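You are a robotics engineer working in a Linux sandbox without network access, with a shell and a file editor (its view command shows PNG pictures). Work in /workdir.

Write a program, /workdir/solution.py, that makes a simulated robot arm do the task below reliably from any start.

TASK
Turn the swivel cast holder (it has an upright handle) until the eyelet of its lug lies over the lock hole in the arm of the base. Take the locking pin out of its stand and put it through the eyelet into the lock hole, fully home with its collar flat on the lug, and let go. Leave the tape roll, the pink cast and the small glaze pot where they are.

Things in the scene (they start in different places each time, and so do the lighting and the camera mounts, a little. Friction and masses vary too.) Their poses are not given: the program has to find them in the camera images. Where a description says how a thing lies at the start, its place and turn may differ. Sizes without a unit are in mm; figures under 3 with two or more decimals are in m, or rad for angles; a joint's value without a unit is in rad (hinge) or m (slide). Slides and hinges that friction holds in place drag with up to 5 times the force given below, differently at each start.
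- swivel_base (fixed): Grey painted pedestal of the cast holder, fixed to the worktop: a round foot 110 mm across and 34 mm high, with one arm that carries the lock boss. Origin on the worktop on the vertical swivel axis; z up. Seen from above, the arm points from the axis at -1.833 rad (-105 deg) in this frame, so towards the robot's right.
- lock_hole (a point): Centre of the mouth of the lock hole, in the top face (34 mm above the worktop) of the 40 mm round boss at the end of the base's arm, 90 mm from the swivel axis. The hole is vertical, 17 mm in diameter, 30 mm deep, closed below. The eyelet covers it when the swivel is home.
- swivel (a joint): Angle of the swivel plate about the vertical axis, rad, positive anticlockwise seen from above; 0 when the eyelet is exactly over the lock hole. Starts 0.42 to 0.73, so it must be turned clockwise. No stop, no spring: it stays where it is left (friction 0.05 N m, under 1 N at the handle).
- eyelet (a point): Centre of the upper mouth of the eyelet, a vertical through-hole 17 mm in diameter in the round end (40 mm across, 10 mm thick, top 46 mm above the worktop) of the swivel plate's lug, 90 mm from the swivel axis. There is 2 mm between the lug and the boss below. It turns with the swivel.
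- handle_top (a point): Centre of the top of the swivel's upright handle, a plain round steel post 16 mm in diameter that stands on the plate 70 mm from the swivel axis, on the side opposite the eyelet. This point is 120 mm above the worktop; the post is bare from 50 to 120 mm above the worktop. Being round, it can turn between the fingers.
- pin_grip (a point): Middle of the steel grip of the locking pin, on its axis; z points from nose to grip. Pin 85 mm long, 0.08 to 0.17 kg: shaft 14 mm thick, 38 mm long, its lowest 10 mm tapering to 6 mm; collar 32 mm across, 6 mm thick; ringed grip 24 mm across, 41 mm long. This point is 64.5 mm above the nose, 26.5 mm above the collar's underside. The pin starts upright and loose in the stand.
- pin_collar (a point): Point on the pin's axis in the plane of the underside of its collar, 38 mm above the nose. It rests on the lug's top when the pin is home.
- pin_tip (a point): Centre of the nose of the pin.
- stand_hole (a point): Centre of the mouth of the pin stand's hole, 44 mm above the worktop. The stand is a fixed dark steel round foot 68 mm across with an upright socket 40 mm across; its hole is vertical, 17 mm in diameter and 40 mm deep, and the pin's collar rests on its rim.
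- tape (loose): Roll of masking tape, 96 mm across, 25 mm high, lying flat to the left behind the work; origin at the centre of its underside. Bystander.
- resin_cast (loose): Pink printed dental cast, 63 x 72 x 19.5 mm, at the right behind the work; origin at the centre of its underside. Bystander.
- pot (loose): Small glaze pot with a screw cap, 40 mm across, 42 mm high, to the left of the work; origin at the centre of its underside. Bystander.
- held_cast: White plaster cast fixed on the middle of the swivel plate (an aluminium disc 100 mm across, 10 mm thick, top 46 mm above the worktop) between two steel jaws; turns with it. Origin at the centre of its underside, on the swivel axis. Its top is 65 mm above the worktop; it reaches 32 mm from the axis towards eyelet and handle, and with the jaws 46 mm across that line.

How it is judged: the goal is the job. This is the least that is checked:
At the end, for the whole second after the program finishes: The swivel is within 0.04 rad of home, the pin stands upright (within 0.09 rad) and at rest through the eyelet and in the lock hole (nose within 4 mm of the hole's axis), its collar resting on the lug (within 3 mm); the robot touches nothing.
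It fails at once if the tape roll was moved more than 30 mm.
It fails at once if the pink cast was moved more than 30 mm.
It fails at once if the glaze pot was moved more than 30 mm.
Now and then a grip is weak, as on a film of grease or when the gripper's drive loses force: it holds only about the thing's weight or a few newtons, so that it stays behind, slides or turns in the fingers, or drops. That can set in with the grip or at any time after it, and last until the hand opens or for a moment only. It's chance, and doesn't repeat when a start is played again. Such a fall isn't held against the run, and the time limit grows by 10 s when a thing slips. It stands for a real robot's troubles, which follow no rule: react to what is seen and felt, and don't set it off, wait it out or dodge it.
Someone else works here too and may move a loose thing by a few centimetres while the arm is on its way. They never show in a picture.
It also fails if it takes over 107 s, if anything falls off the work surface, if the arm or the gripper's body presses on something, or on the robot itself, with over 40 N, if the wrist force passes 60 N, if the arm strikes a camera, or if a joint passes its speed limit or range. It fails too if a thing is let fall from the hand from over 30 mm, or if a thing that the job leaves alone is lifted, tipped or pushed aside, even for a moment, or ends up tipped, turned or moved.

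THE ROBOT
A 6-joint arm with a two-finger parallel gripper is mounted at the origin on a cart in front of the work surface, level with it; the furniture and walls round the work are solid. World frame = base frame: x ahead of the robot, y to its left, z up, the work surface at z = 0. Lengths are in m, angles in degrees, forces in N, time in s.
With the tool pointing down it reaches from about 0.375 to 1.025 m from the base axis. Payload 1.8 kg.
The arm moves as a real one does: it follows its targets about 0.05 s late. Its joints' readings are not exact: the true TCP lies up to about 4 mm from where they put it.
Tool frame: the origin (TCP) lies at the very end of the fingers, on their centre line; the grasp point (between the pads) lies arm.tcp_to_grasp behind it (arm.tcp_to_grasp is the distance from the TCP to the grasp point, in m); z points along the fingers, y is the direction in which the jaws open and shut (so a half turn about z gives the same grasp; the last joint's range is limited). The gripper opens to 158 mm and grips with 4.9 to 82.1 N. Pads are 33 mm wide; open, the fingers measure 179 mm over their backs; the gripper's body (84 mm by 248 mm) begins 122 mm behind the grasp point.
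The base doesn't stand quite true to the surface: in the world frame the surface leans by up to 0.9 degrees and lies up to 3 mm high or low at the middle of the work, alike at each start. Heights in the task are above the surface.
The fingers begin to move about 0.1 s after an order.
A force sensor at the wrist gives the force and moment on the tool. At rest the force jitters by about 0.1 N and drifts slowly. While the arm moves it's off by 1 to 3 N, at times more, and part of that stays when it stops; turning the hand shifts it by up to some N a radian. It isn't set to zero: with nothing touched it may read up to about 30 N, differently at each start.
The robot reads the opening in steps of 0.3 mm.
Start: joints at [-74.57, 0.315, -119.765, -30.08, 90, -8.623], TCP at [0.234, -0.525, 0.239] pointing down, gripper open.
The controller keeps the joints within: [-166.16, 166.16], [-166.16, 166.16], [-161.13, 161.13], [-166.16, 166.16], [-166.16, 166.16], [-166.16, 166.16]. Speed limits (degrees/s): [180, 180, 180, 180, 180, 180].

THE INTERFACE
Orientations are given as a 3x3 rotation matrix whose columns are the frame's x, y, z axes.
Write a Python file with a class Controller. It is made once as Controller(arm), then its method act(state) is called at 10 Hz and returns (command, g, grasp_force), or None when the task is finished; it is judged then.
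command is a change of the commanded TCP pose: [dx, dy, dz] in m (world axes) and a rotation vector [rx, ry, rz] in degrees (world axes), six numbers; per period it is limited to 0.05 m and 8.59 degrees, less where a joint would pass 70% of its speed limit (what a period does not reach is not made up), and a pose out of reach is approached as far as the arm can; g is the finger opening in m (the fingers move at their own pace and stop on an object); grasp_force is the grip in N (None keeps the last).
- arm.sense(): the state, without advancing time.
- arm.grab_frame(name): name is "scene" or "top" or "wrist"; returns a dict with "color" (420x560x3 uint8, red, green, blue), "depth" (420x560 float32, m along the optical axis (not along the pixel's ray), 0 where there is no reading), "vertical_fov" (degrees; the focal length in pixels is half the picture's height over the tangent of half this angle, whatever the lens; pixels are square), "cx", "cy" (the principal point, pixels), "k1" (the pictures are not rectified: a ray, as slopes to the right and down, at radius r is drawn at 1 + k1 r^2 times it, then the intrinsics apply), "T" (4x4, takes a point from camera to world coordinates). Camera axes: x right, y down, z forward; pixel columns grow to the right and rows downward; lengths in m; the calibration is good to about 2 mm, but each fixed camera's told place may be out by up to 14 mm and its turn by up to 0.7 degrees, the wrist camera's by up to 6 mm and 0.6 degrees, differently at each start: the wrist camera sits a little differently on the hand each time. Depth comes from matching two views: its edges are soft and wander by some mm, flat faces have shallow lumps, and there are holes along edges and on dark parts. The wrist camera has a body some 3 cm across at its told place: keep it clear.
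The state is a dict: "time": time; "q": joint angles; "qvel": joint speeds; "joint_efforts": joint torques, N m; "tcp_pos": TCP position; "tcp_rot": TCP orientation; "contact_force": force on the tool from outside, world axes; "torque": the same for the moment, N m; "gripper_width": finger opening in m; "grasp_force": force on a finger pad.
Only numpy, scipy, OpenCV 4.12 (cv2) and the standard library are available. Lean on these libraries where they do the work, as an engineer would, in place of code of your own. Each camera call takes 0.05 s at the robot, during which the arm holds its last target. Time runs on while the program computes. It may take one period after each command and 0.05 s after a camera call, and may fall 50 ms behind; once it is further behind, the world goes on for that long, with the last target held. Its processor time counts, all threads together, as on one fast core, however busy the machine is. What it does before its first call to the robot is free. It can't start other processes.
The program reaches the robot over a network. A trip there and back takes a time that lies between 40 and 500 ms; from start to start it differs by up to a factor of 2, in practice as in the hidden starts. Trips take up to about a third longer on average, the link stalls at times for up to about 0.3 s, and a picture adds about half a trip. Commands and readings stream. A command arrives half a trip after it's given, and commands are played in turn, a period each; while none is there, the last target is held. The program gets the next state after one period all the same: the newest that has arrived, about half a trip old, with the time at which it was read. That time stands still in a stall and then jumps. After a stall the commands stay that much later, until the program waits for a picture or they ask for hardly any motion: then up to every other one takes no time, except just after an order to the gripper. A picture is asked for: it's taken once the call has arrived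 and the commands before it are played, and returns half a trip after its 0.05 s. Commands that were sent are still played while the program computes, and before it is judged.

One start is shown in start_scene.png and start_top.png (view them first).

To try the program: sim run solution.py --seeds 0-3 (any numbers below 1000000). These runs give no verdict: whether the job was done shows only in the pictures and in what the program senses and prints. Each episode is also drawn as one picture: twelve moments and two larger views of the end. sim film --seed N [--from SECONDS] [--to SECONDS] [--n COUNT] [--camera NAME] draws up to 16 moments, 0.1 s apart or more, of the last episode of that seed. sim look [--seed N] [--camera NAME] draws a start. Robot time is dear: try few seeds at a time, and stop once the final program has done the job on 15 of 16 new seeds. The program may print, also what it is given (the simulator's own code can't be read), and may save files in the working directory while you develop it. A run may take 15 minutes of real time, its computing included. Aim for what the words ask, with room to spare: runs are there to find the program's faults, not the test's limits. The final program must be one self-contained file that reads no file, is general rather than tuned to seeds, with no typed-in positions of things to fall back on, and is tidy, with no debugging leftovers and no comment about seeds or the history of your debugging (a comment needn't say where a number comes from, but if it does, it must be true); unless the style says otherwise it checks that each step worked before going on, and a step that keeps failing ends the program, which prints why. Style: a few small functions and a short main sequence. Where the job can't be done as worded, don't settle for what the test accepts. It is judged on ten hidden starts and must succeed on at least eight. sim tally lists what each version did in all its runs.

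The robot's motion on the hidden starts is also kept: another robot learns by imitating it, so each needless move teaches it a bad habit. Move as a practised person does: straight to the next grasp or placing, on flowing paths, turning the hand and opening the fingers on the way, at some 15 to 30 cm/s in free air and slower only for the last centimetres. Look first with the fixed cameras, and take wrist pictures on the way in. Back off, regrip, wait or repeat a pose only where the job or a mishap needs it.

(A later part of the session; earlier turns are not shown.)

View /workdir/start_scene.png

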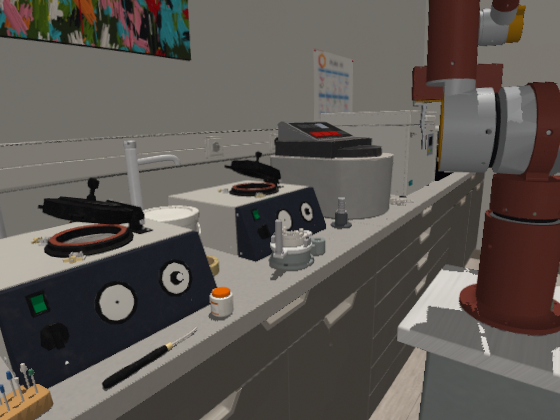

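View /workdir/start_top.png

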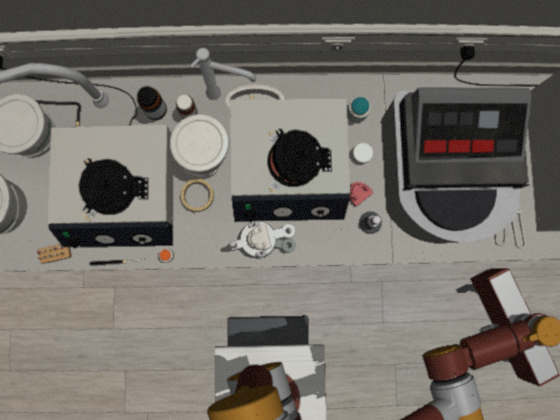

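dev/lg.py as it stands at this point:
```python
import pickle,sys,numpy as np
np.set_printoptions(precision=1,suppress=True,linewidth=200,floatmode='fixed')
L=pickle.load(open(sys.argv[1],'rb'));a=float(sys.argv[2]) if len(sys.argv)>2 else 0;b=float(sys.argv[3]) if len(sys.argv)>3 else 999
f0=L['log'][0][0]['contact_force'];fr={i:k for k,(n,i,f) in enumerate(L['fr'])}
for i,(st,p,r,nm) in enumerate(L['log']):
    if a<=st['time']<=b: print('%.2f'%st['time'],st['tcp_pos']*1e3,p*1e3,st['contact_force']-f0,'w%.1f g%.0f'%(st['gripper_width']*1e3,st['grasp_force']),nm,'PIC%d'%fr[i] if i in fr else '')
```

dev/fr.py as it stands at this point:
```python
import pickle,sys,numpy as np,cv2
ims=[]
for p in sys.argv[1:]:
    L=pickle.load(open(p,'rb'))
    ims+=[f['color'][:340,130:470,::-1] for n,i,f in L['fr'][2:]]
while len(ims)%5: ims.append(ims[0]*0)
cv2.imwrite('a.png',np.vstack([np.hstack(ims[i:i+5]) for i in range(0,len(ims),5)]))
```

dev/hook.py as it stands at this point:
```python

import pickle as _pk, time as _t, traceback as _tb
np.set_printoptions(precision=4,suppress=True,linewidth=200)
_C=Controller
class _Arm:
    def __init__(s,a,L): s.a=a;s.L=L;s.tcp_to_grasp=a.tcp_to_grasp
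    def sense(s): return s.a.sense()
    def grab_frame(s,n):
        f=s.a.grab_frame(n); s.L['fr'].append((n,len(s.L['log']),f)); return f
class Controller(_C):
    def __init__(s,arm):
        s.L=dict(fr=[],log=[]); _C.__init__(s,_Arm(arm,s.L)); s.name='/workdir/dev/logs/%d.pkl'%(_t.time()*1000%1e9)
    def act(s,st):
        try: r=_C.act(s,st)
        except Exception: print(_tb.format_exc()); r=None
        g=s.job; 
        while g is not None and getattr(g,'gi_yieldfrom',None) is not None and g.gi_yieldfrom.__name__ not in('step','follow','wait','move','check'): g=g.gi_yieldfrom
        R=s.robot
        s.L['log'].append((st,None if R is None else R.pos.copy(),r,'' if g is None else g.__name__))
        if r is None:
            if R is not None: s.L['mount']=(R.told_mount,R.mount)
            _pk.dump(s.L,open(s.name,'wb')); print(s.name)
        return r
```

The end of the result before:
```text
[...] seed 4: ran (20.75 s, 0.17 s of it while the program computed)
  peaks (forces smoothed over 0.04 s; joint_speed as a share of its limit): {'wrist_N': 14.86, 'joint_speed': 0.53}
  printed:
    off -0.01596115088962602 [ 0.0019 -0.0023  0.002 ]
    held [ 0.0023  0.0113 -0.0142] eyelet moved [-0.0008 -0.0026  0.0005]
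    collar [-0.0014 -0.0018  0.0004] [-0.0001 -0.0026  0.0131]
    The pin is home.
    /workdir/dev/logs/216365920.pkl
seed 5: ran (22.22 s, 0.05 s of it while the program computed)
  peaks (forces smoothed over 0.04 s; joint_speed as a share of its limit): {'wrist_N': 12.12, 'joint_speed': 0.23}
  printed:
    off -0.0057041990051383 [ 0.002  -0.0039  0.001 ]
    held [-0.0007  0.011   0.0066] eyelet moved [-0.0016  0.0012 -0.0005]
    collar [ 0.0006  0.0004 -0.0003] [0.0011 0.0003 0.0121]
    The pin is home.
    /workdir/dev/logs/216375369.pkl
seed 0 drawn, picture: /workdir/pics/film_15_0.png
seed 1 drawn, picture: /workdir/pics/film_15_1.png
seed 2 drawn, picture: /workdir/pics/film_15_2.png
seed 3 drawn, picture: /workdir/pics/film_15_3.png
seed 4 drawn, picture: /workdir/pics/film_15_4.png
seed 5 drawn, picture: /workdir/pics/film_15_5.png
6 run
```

```bash
cd /workdir; sed -i "s|'/workdir/dev/logs/%d.pkl'%(_t.time()\*1000%1e9)|'/workdir/dev/logs/%d_%s.pkl'%(_t.time()%1e5,__import__('os').urandom(2).hex())|" dev/hook.py; cd dev; python3 lg.py logs/216353878.pkl 3.5; python3 fr.py logs/216353878.pkl
```

View /workdir/pics/film_15_1.png

View /workdir/pics/film_15_0.png

```text
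3.53 [ 366.4 -141.1  215.8] [411.3 -10.1 195.0] [ 2.1  0.8 -0.1] w100.1 g0 take_handle 
3.63 [ 375.3 -116.5  214.2] [419.9  14.7 190.6] [-0.0 -0.4  0.5] w100.1 g0 take_handle 
3.73 [384.5 -92.0 211.9] [428.4  39.5 186.1] [ 0.0 -0.9  0.1] w100.1 g0 take_handle 
3.83 [392.8 -66.9 208.1] [436.6  63.2 181.6] [-0.2  0.2  0.9] w100.1 g0 take_handle 
3.93 [400.9 -41.9 203.7] [443.7  83.8 177.5] [1.5 0.6 1.0] w100.1 g0 take_handle 
4.03 [406.9 -16.4 197.0] [449.7 101.2 173.9] [ 1.5 -0.2 -1.1] w100.1 g0 take_handle 
4.13 [414.8   8.3 192.1] [454.6 115.5 170.9] [-0.5 -0.6 -0.1] w100.1 g0 take_handle 
4.19 [420.0  22.5 190.0] [458.4 126.6 168.5] [-0.6  0.3  0.8] w100.1 g0 take_handle 
4.29 [428.3  47.0 185.5] [461.2 134.6 166.8] [ 0.2  0.7 -0.3] w100.1 g0 take_handle 
4.43 [439.0  78.1 179.3] [462.8 139.4 165.7] [-0.4 -0.8 -0.2] w100.1 g0 take_handle 
4.48 [442.4  88.3 177.3] [463.2 140.5 165.5] [-0.6  2.1  0.7] w100.1 g0 take_handle 
4.60 [449.0 107.4 173.4] [463.6 141.6 165.2] [0.3 1.1 0.3] w100.1 g0 take_handle 
4.70 [453.5 120.5 170.6] [464.0 142.7 165.0] [0.2 0.6 0.6] w100.1 g0 take_handle 
4.73 [454.8 123.7 169.8] [462.1 144.5 163.4] [ 0.1 -1.1  0.8] w100.1 g0 take_handle PIC2
5.58 [464.2 142.6 164.5] [457.6 148.7 157.9] [-0.3 -0.1  0.1] w100.1 g0 take_handle 
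5.67 [464.3 142.5 164.5] [452.4 153.7 146.5] [-0.3 -0.3  0.1] w100.1 g0 take_handle 
5.77 [464.3 142.6 164.5] [449.3 156.7 133.0] [-0.2 -0.3  0.2] w100.1 g0 take_handle 
5.89 [464.4 142.7 164.5] [448.0 157.8 122.0] [ 0.0 -1.5 -0.0] w100.1 g0 take_handle 
5.97 [465.3 144.8 165.3] [447.6 158.2 114.0] [-0.4  0.1  0.1] w95.2 g0 take_handle 
6.05 [464.2 148.4 163.2] [447.5 158.3 109.0] [0.2 0.3 2.6] w74.5 g0 take_handle 
6.10 [460.8 150.9 158.3] [447.5 158.3 107.0] [-0.6 -0.3  1.3] w60.3 g0 take_handle 
6.18 [454.6 154.6 146.6] [447.5 158.3 107.0] [-1.5  0.5 -0.2] w43.8 g0 close_on 
6.37 [449.8 158.5 123.0] [447.5 158.3 107.0] [-0.2  1.3 -0.4] w40.1 g0 close_on 
6.47 [449.5 158.9 114.8] [447.5 158.3 107.0] [ 0.5  0.9 -0.1] w40.1 g0 close_on 
6.56 [449.4 158.9 110.3] [447.5 158.3 107.0] [ 0.5 -0.3 -0.1] w40.1 g0 close_on 
6.68 [448.5 158.9 106.8] [447.5 158.3 107.0] [-0.2  0.6 -0.8] w40.1 g0 close_on 
6.78 [448.6 158.7 106.9] [447.5 158.3 107.0] [ 0.5 -0.1  0.0] w33.6 g0 close_on 
6.89 [448.3 158.6 106.7] [450.4 158.8 106.7] [-0.1 -0.3  0.4] w15.9 g4 turn_swivel 
6.98 [448.3 158.5 106.7] [456.7 159.3 106.7] [ 0.3 -0.3  0.8] w15.9 g8 turn_swivel 
7.06 [448.3 158.5 106.7] [464.0 159.1 106.7] [ 0.6 -0.2  0.7] w15.9 g8 turn_swivel 
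7.15 [448.3 158.5 106.7] [471.2 158.2 106.7] [ 1.1 -0.1  0.6] w15.9 g8 turn_swivel 
7.24 [448.3 158.5 106.7] [478.0 156.6 106.7] [ 1.4 -0.2  0.5] w15.9 g8 turn_swivel 
7.33 [448.5 158.6 106.6] [482.2 155.3 106.7] [-4.5 -1.0  9.4] w15.9 g8 turn_swivel 
7.47 [454.6 159.6 106.1] [483.8 154.7 106.7] [-4.6 -1.5  9.7] w15.9 g8 turn_swivel 
7.58 [462.1 160.3 105.9] [483.8 154.7 106.7] [-4.4 -2.0  9.1] w15.9 g8 turn_swivel 
7.68 [469.1 160.4 106.0] [483.8 154.7 106.7] [-2.9 -1.9  7.0] w15.9 g8 let_go PIC3
8.38 [482.0 158.5 106.0] [483.8 154.7 106.7] [-3.4  0.4  5.5] w15.9 g8 let_go 
8.43 [482.0 158.5 106.0] [483.8 154.7 106.7] [-3.4  0.5  5.7] w15.9 g8 let_go 
8.53 [482.0 158.5 106.0] [483.8 154.7 106.7] [-3.5  0.6  5.7] w15.9 g8 let_go 
8.63 [482.0 158.5 106.0] [483.8 154.7 106.7] [-3.5  0.5  5.6] w15.9 g8 let_go 
8.78 [481.7 157.7 105.5] [483.8 154.7 107.9] [-0.0 -0.2 -0.2] w25.3 g0 go_to_stand 
8.88 [482.0 157.0 105.4] [483.8 154.5 113.1] [-0.1 -0.1 -0.1] w31.2 g0 go_to_stand 
9.00 [483.4 156.0 106.0] [483.6 153.1 124.0] [-0.2  0.0  0.1] w32.0 g0 go_to_stand 
9.09 [483.7 155.3 106.0] [482.8 147.3 138.0] [-0.1 -0.3 -0.1] w32.0 g0 go_to_stand 
9.17 [483.9 155.0 106.1] [481.4 137.0 146.2] [-0.0 -0.3 -0.1] w32.0 g0 go_to_stand 
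9.27 [484.0 154.7 106.1] [479.2 121.4 148.0] [-0.0 -0.2 -0.0] w32.0 g0 go_to_stand 
9.38 [482.9 154.3 105.6] [476.3  99.8 147.4] [ 0.5  0.2 -0.9] w32.0 g0 go_to_stand 
9.47 [481.5 154.0 109.7] [472.7  73.8 147.3] [ 0.5  1.1 -1.9] w32.0 g0 go_to_stand 
9.57 [482.5 152.6 122.3] [469.1  47.5 147.4] [ 1.7  1.6 -0.5] w32.0 g0 go_to_stand 
9.62 [482.5 149.5 129.6] [465.5  21.3 147.7] [-0.4 -0.8 -0.8] w32.0 g0 go_to_stand 
9.78 [482.7 133.6 147.3] [461.9  -5.0 148.1] [-1.8  0.6 -0.2] w32.0 g0 go_to_stand 
9.88 [483.2 116.1 150.7] [458.3 -31.2 148.6] [0.6 1.6 0.9] w32.0 g0 go_to_stand 
9.99 [478.0  90.7 148.4] [454.7 -57.5 148.9] [-1.2  1.8  0.2] w32.0 g0 go_to_stand 
10.07 [475.2  68.2 148.5] [451.3 -82.4 148.6] [-0.1 -0.9  0.8] w32.0 g0 go_to_stand 
10.17 [471.9  43.8 148.8] [ 448.4 -103.9  147.7] [ 0.2 -0.9  0.4] w32.0 g0 go_to_stand 
10.22 [470.1  30.7 149.0] [ 445.9 -122.1  146.1] [ 0.1 -0.4  0.2] w32.0 g0 go_to_stand 
10.38 [464.0 -13.5 149.8] [ 443.8 -136.9  143.8] [-0.9 -0.1  0.3] w32.0 g0 go_to_stand 
10.46 [461.3 -33.3 150.2] [ 442.3 -148.2  140.8] [-0.3 -0.4  0.5] w32.0 g0 go_to_stand 
10.56 [457.7 -59.7 150.6] [ 441.3 -155.7  137.0] [-0.1 -0.8 -0.5] w32.0 g0 go_to_stand 
10.66 [453.7 -84.6 150.5] [ 440.8 -158.8  132.9] [ 0.5 -1.2 -1.3] w32.0 g0 go_to_stand 
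10.78 [ 448.0 -110.3  149.2] [ 440.8 -159.1  131.0] [-0.4 -2.2  1.0] w32.0 g0 go_to_stand 
10.89 [ 442.9 -127.4  145.1] [ 440.4 -158.9  128.2] [-1.2 -1.1  0.7] w32.0 g0 take_pin PIC4
11.62 [ 441.6 -159.3  130.8] [ 439.5 -158.6  120.4] [ 0.1  0.4 -0.2] w32.0 g0 take_pin 
11.72 [ 441.4 -159.4  130.6] [ 438.6 -158.3  107.6] [-0.0 -0.0  0.1] w32.0 g0 take_pin 
11.82 [ 441.4 -159.5  130.6] [ 438.6 -158.3   91.8] [ 0.1 -0.4  0.2] w32.0 g0 take_pin 
11.92 [ 441.4 -159.4  130.5] [ 438.6 -158.3   78.7] [-0.2  0.0  0.5] w32.0 g0 take_pin 
11.95 [ 441.8 -159.6  130.4] [ 438.6 -158.3   68.6] [ 0.1 -0.3  1.5] w32.0 g0 take_pin 
12.05 [ 440.3 -159.0  127.4] [ 438.6 -158.3   61.4] [-1.1 -0.3 -1.3] w45.2 g0 take_pin 
12.20 [ 441.3 -159.3  117.3] [ 438.6 -158.3   57.2] [ 0.3 -1.1  1.6] w49.8 g0 take_pin 
12.28 [ 439.6 -158.8  106.1] [ 438.6 -158.3   55.8] [-1.2 -1.8  0.5] w50.0 g0 take_pin 
12.41 [ 438.8 -158.3   84.9] [ 438.6 -158.3   55.8] [-1.0 -0.3 -0.4] w50.0 g0 close_on 
12.52 [ 438.7 -158.2   71.9] [ 438.6 -158.3   55.8] [-0.2 -1.9 -1.1] w50.0 g0 close_on 
12.62 [ 439.0 -158.1   63.3] [ 438.6 -158.3   55.8] [-0.3 -1.1 -0.4] w50.0 g0 close_on 
12.71 [ 439.0 -158.0   58.1] [ 438.6 -158.3   55.8] [-0.0 -0.4 -0.3] w50.0 g0 close_on 
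12.81 [ 439.1 -158.1   55.4] [ 438.6 -158.3   55.8] [-0.2 -0.0 -0.4] w50.0 g0 close_on 
12.85 [ 439.2 -158.2   55.2] [ 438.6 -158.3   55.8] [-0.5  0.1  0.3] w50.0 g0 close_on 
12.95 [ 439.5 -158.4   55.4] [ 438.6 -158.3   55.8] [-0.3 -0.8  0.4] w46.5 g0 close_on 
13.09 [ 439.5 -158.2   55.3] [ 438.6 -158.3   57.0] [ 0.2 -0.1 -0.7] w23.4 g25 insert_pin 
13.19 [ 439.3 -158.2   55.2] [ 438.6 -158.3   61.1] [ 0.1 -0.4  0.5] w23.4 g25 insert_pin 
13.32 [ 439.2 -158.0   55.1] [ 438.6 -158.3   71.5] [ 0.2 -0.1  0.1] w23.9 g2 insert_pin 
13.34 [ 439.1 -158.0   55.1] [ 438.6 -158.3   87.8] [ 0.1 -0.2  0.1] w23.9 g2 insert_pin 
13.44 [ 438.9 -158.2   55.0] [ 438.6 -158.3  105.4] [-0.1 -0.3  0.1] w23.9 g2 insert_pin 
13.62 [ 438.8 -158.3   55.0] [ 438.6 -158.3  119.5] [ 0.2 -0.3 -0.3] w23.9 g2 insert_pin 
13.72 [ 438.5 -158.3   56.8] [ 438.5 -156.9  129.9] [ 0.2 -0.8 -0.8] w23.9 g2 insert_pin 
13.82 [ 435.7 -156.4   61.7] [ 438.0 -148.9  135.8] [ 0.2 -0.4 -2.4] w24.5 g2 insert_pin 
13.85 [ 435.3 -155.9   65.1] [ 437.0 -133.3  136.9] [ 0.1 -0.1 -1.5] w24.5 g2 insert_pin 
13.93 [ 434.9 -156.5   77.1] [ 435.6 -111.6  135.3] [-0.2 -0.9 -1.0] w24.2 g2 insert_pin 
14.12 [ 437.1 -156.7  110.9] [ 435.6 -112.8  134.8] [1.6 1.1 1.2] w1.9 g0 take_pin PIC5
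14.79 [ 434.7 -112.5  134.5] [ 436.0 -118.0  132.6] [-1.3 -2.0 -1.1] w0.5 g0 take_pin 
14.91 [ 435.8 -112.4  135.5] [ 436.6 -127.8  128.1] [ 0.0 -1.1  1.1] w0.5 g0 take_pin 
15.03 [ 435.3 -111.7  134.9] [ 437.4 -140.5  121.6] [-0.7 -0.2 -0.1] w0.5 g0 take_pin 
15.12 [ 435.4 -111.6  135.0] [ 438.1 -150.5  115.4] [-0.3  0.8  0.4] w0.5 g0 take_pin 
15.22 [ 435.7 -111.9  134.0] [ 438.5 -156.8  109.4] [0.4 1.2 1.1] w12.6 g0 take_pin 
15.31 [ 435.1 -115.4  130.9] [ 438.6 -158.1  103.1] [-1.3  0.2  0.3] w35.5 g0 take_pin 
15.38 [ 436.0 -122.1  127.7] [ 438.6 -158.1   92.5] [-0.4  1.0  0.6] w47.1 g0 take_pin 
15.48 [ 437.7 -135.5  122.0] [ 438.6 -158.1   79.3] [ 0.0 -0.2  1.0] w49.8 g0 take_pin 
15.63 [ 438.1 -152.3  112.1] [ 438.6 -158.1   68.9] [-0.4 -1.5  0.0] w50.0 g0 take_pin 
15.73 [ 439.0 -158.1  106.6] [ 438.6 -158.1   61.5] [-0.4 -1.0 -0.0] w50.0 g0 take_pin 
15.81 [ 441.4 -159.8  103.9] [ 438.6 -158.1   57.2] [ 0.4  0.6 -0.3] w50.0 g0 take_pin 
15.93 [ 443.5 -161.3   95.2] [ 438.6 -158.1   55.7] [0.9 0.3 1.5] w50.0 g0 take_pin 
16.03 [ 442.1 -160.4   79.7] [ 438.6 -158.1   55.7] [ 0.3 -0.8 -0.6] w50.0 g0 close_on 
16.13 [ 441.9 -159.9   68.8] [ 438.6 -158.1   55.7] [ 0.1  0.9 -0.9] w50.0 g0 close_on 
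16.14 [ 441.9 -159.9   68.1] [ 438.6 -158.1   55.7] [-0.2  0.6 -0.7] w50.0 g0 close_on 
16.23 [ 442.1 -160.1   61.7] [ 438.6 -158.1   55.7] [ 1.5 -0.2 -0.2] w50.0 g0 close_on 
16.43 [ 440.2 -159.1   55.7] [ 438.6 -158.1   55.7] [ 0.3  0.1 -0.4] w50.0 g0 close_on 
16.52 [ 440.0 -159.1   55.8] [ 438.6 -158.1   55.7] [ 0.0 -0.5  0.4] w46.5 g0 close_on 
16.57 [ 439.8 -158.9   55.5] [ 438.6 -158.1   55.7] [ 0.3 -0.4 -0.0] w35.8 g0 close_on 
16.68 [ 439.4 -158.8   55.4] [ 438.6 -158.1   56.9] [-0.1 -0.3  0.5] w23.4 g25 insert_pin 
16.79 [ 439.4 -158.7   55.4] [ 438.6 -158.1   61.0] [ 0.1 -0.4  1.0] w23.4 g25 insert_pin 
16.79 [ 439.4 -158.7   55.4] [ 438.6 -158.1   71.4] [ 0.1 -0.4  1.0] w23.4 g25 insert_pin 
17.02 [ 439.3 -158.7   55.4] [ 438.6 -158.1   87.7] [ 0.3 -0.4  1.8] w23.4 g25 insert_pin 
17.10 [ 439.3 -158.7   55.4] [ 438.6 -158.1  105.3] [ 0.3 -0.4  2.0] w23.4 g25 insert_pin 
17.18 [ 439.3 -158.7   55.4] [ 438.6 -158.1  119.4] [ 0.2 -0.5  1.7] w23.4 g25 insert_pin 
17.33 [ 438.4 -158.2   58.8] [ 438.5 -156.7  129.9] [ 2.6 -1.3 -0.5] w23.4 g25 insert_pin 
17.44 [ 437.9 -157.7   69.1] [ 438.0 -148.7  135.8] [ 4.8 -2.5 -2.4] w23.4 g25 insert_pin 
17.53 [ 437.8 -157.7   83.4] [ 437.0 -133.2  136.9] [ 4.5 -1.5 -0.2] w23.4 g25 insert_pin 
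17.63 [ 434.2 -155.9   98.3] [ 435.6 -111.5  135.3] [-1.3 -0.5 -1.5] w23.4 g25 insert_pin 
17.73 [ 435.6 -156.6  114.4] [433.9 -85.5 133.4] [ 0.1 -1.1 -1.0] w23.4 g25 insert_pin 
17.82 [ 435.7 -156.0  123.9] [432.3 -62.1 131.7] [ 1.6  0.9 -0.2] w23.4 g25 insert_pin 
17.93 [ 435.1 -150.7  131.8] [431.1 -42.2 130.3] [ 0.1  0.4 -0.6] w23.4 g25 insert_pin 
18.02 [ 437.3 -140.3  136.4] [430.0 -25.8 129.1] [ 0.4 -2.5  0.0] w23.4 g25 insert_pin 
18.12 [ 438.1 -120.6  137.3] [429.1 -12.9 128.1] [ 1.5 -0.3  0.6] w23.4 g25 insert_pin 
18.23 [434.0 -94.2 133.1] [428.5  -3.5 127.4] [ 1.5 -0.0 -1.6] w23.4 g25 insert_pin 
18.32 [431.4 -71.2 130.8] [428.2   2.4 127.0] [ 1.2 -0.0 -0.8] w23.4 g25 insert_pin 
18.42 [430.1 -49.6 129.4] [428.0   4.0 126.9] [ 0.0  0.7 -1.0] w23.4 g25 insert_pin 
18.53 [428.9 -29.3 128.0] [428.0   5.2 126.8] [ 0.3  1.0 -2.1] w23.4 g25 insert_pin 
18.63 [428.0 -15.8 127.0] [427.9   6.4 126.7] [-0.1  0.1 -1.2] w23.4 g25 insert_pin 
18.72 [428.0  -7.0 126.7] [428.0   6.4 123.4] [ 0.3  0.6 -0.9] w23.4 g25 insert_pin PIC6
19.51 [428.5   6.1 126.7] [428.1   6.4 118.5] [ 0.0 -0.2 -1.0] w23.4 g25 insert_pin 
19.59 [428.5   6.2 126.7] [428.2   6.4 113.6] [-0.2 -0.1 -1.0] w23.4 g25 insert_pin 
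19.69 [428.5   6.2 126.7] [428.2   6.4 108.7] [-0.2 -0.1 -1.0] w23.4 g25 insert_pin 
19.81 [428.5   6.1 126.7] [428.2   6.4 103.8] [-0.1 -0.0 -1.0] w23.4 g25 insert_pin 
19.92 [429.7   6.1 126.0] [428.2   6.4  98.8] [ 0.1  0.5 -0.0] w23.7 g12 insert_pin 
19.95 [429.6   5.9 124.6] [428.2   6.4  93.9] [ 0.6 -0.3 -0.8] w23.7 g12 insert_pin 
20.01 [429.1   6.2 121.4] [428.2   6.4  89.0] [-0.3 -0.5 -0.5] w23.7 g12 insert_pin 
20.19 [428.5   6.4 111.0] [428.2   6.4  84.1] [ 0.1 -0.2 -0.7] w23.7 g12 insert_pin 
20.32 [428.7   6.4 104.9] [428.2   6.4  79.1] [ 0.1 -0.3 -0.6] w23.7 g12 insert_pin 
20.40 [428.7   6.4 100.8] [428.2   6.4  74.2] [ 0.4  0.0 -0.9] w23.7 g12 insert_pin 
20.47 [428.8   6.4  97.6] [428.2   6.4  69.3] [-0.3  0.1 -0.5] w23.7 g12 insert_pin 
20.57 [428.8   6.4  92.7] [428.2   6.4  64.4] [-0.0 -0.3 -1.4] w23.7 g12 insert_pin 
20.68 [428.8   6.4  87.4] [428.2   6.4  60.0] [-0.0  0.3 -0.8] w23.7 g12 insert_pin 
20.79 [428.8   6.4  81.7] [428.2   6.4  58.5] [ 0.0  0.5 -0.8] w23.7 g12 insert_pin 
20.91 [428.9   6.4  75.9] [428.2   6.4  58.5] [-0.3 -0.2 -0.6] w23.7 g12 insert_pin 
20.97 [428.8   6.4  73.0] [428.2   6.4  58.5] [ 0.3 -0.5 -0.6] w23.7 g12 insert_pin 
21.05 [428.8   6.4  68.9] [428.2   6.4  58.5] [-0.2  0.3 -0.3] w23.7 g12 insert_pin 
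21.11 [428.8   6.4  66.0] [428.2   6.4  58.5] [-0.3  0.1 -0.5] w23.7 g12 insert_pin 
21.21 [428.7   6.4  61.3] [428.2   6.4  58.5] [-0.5  0.1 -0.8] w23.7 g12 insert_pin 
21.35 [429.7   6.0  59.0] [429.7   6.0  59.0] [-11.4   1.7  21.1] w23.7 g12 insert_pin 
21.43 [429.8   5.9  59.0] [429.7   6.0  60.2] [-8.5  1.0 15.8] w23.7 g12 insert_pin 
21.61 [429.9   5.8  59.0] [429.7   6.0  64.7] [-9.6  1.1 17.7] w23.7 g12 insert_pin 
21.71 [429.9   5.8  59.0] [429.7   6.0  75.2] [-9.6  1.1 18.1] w23.7 g12 insert_pin 
21.82 [429.9   5.8  59.0] [429.7   6.0  91.3] [-9.7  1.1 18.2] w23.7 g12 insert_pin 
21.86 [429.9   5.8  59.0] [429.7   6.0 106.9] [-9.7  1.1 18.1] w23.7 g12 insert_pin 
21.91 [429.9   5.8  59.0] [429.7   6.0 119.2] [-9.8  1.0 18.0] w23.7 g12 insert_pin 
22.11 [428.2   6.3  59.4] [429.7   6.0 128.2] [ 0.9 -0.8 -1.0] w23.7 g12 insert_pin 
22.20 [427.1   6.3  64.6] [429.6   6.0 133.8] [ 2.2 -1.6 -1.9] w23.7 g12 insert_pin 
22.24 [427.3   6.6  69.5] [429.5   6.0 136.1] [ 1.4 -1.0 -1.2] w23.7 g12 insert_pin 
22.33 [427.0   6.4  83.0] [429.2   6.0 133.8] [ 1.1 -1.1 -0.1] w23.7 g12 insert_pin 
22.49 [427.5   7.2 107.7] [428.4   6.0 128.2] [-0.3  1.2  0.0] w23.7 g12 insert_pin 
22.60 [427.8   7.1 119.8] [428.0   6.0 125.8] [ 0.3 -0.6 -0.0] w23.7 g12 insert_pin 
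22.66 [427.4   6.9 124.3] [428.0   5.9 122.5] [-0.6 -1.0 -0.6] w23.7 g12 insert_pin PIC7
23.46 [428.9   6.1 125.9] [427.9   5.9 117.6] [-0.0 -0.3 -0.6] w23.7 g12 insert_pin 
23.51 [428.8   6.0 125.8] [427.9   5.9 112.8] [-0.1 -0.2 -0.5] w23.7 g12 insert_pin 
23.60 [428.5   5.9 125.5] [427.9   5.9 107.9] [-0.3 -0.2 -0.8] w23.7 g12 insert_pin 
23.73 [428.6   5.8 125.5] [427.9   5.9 103.0] [-0.4 -0.1 -0.3] w23.7 g12 insert_pin 
23.85 [428.6   5.6 122.1] [427.9   5.9  98.1] [ 0.7 -1.1 -1.1] w23.7 g12 insert_pin 
23.94 [428.7   6.4 119.8] [427.9   5.9  93.2] [0.0 0.6 0.2] w23.7 g12 insert_pin 
24.02 [428.9   5.4 116.1] [427.9   5.9  88.4] [ 0.0 -1.9 -0.6] w23.7 g12 insert_pin 
24.11 [427.8   5.7 110.7] [427.9   5.9  83.5] [-0.1 -0.7 -1.0] w23.7 g12 insert_pin 
24.24 [428.3   5.7 104.5] [427.9   5.9  78.6] [-0.0 -0.8 -0.4] w23.7 g12 insert_pin 
24.35 [428.4   5.9  99.3] [427.9   5.9  73.7] [-0.5 -0.5 -0.7] w23.7 g12 insert_pin 
24.45 [428.4   6.0  94.4] [427.9   5.9  68.9] [-0.1 -0.0 -0.8] w23.7 g12 insert_pin 
24.52 [428.4   5.8  90.8] [427.9   5.9  64.0] [-0.2 -0.8 -0.8] w23.7 g12 insert_pin 
24.62 [428.4   5.9  86.4] [427.9   5.9  59.7] [ 0.1 -0.2 -1.2] w23.7 g12 insert_pin 
24.75 [428.5   5.9  79.9] [427.9   5.9  58.2] [-0.3 -0.2 -1.2] w23.7 g12 insert_pin 
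24.84 [428.5   5.9  75.4] [427.9   5.9  58.2] [-0.3  0.4 -0.8] w23.7 g12 insert_pin 
24.95 [428.5   5.9  70.1] [427.9   5.9  58.2] [ 0.2  0.7 -1.1] w23.7 g12 insert_pin 
25.03 [428.5   5.9  66.1] [427.9   5.9  58.2] [-0.3  0.2 -1.2] w23.7 g12 insert_pin 
25.06 [428.5   5.9  64.9] [427.9   5.9  58.2] [-0.4 -0.0 -1.0] w23.7 g12 insert_pin 
25.25 [429.5   5.6  59.0] [427.9   5.9  58.2] [-8.0  1.0 15.4] w23.7 g12 let_go 
25.32 [429.8   5.4  58.8] [427.9   5.9  58.2] [-11.5   1.5  21.1] w23.7 g12 let_go 
25.42 [429.7   5.4  58.9] [427.9   5.9  58.2] [-10.0   1.2  18.8] w23.7 g12 let_go 
25.49 [429.7   5.4  58.9] [427.9   5.9  58.2] [-10.0   1.2  18.8] w23.7 g12 let_go 
25.65 [429.7   5.5  58.9] [427.9   5.9  58.2] [-9.9  1.4 18.7] w23.7 g12 let_go 
25.72 [429.7   5.5  58.9] [427.9   5.9  58.2] [-9.8  1.3 18.6] w23.7 g12 let_go 
25.83 [428.7   5.5  57.8] [427.9   5.9  60.9] [-1.1 -1.0 -0.6] w37.9 g0 insert_pin 
25.93 [429.2   5.4  58.2] [427.9   5.9  68.3] [ 0.4 -1.0  0.3] w48.4 g0 insert_pin 
26.03 [428.8   5.8  57.9] [427.9   5.9  80.4] [-0.3  0.2 -0.0] w49.8 g0 insert_pin 
26.13 [429.0   5.8  58.0] [427.9   5.9  93.5] [-0.1  0.4  0.0] w50.0 g0 insert_pin 
26.22 [429.0   5.6  58.0] [427.9   5.9 103.8] [-0.1 -0.2 -0.1] w50.0 g0 insert_pin 
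26.34 [428.3   5.7  57.8] [427.9   5.9 111.4] [ 0.4 -0.2 -0.9] w50.0 g0 insert_pin 
26.37 [427.6   5.7  57.9] [427.9   5.9 116.1] [ 0.0 -0.6 -1.0] w50.0 g0 insert_pin 
26.52 [422.7   7.0  66.2] [427.9   5.9 118.2] [ 0.2  0.6 -1.8] w50.0 g0 insert_pin 
26.62 [423.9   7.1  79.7] [427.9   5.9 118.2] [0.9 1.5 0.5] w50.0 g0 main PIC8
```

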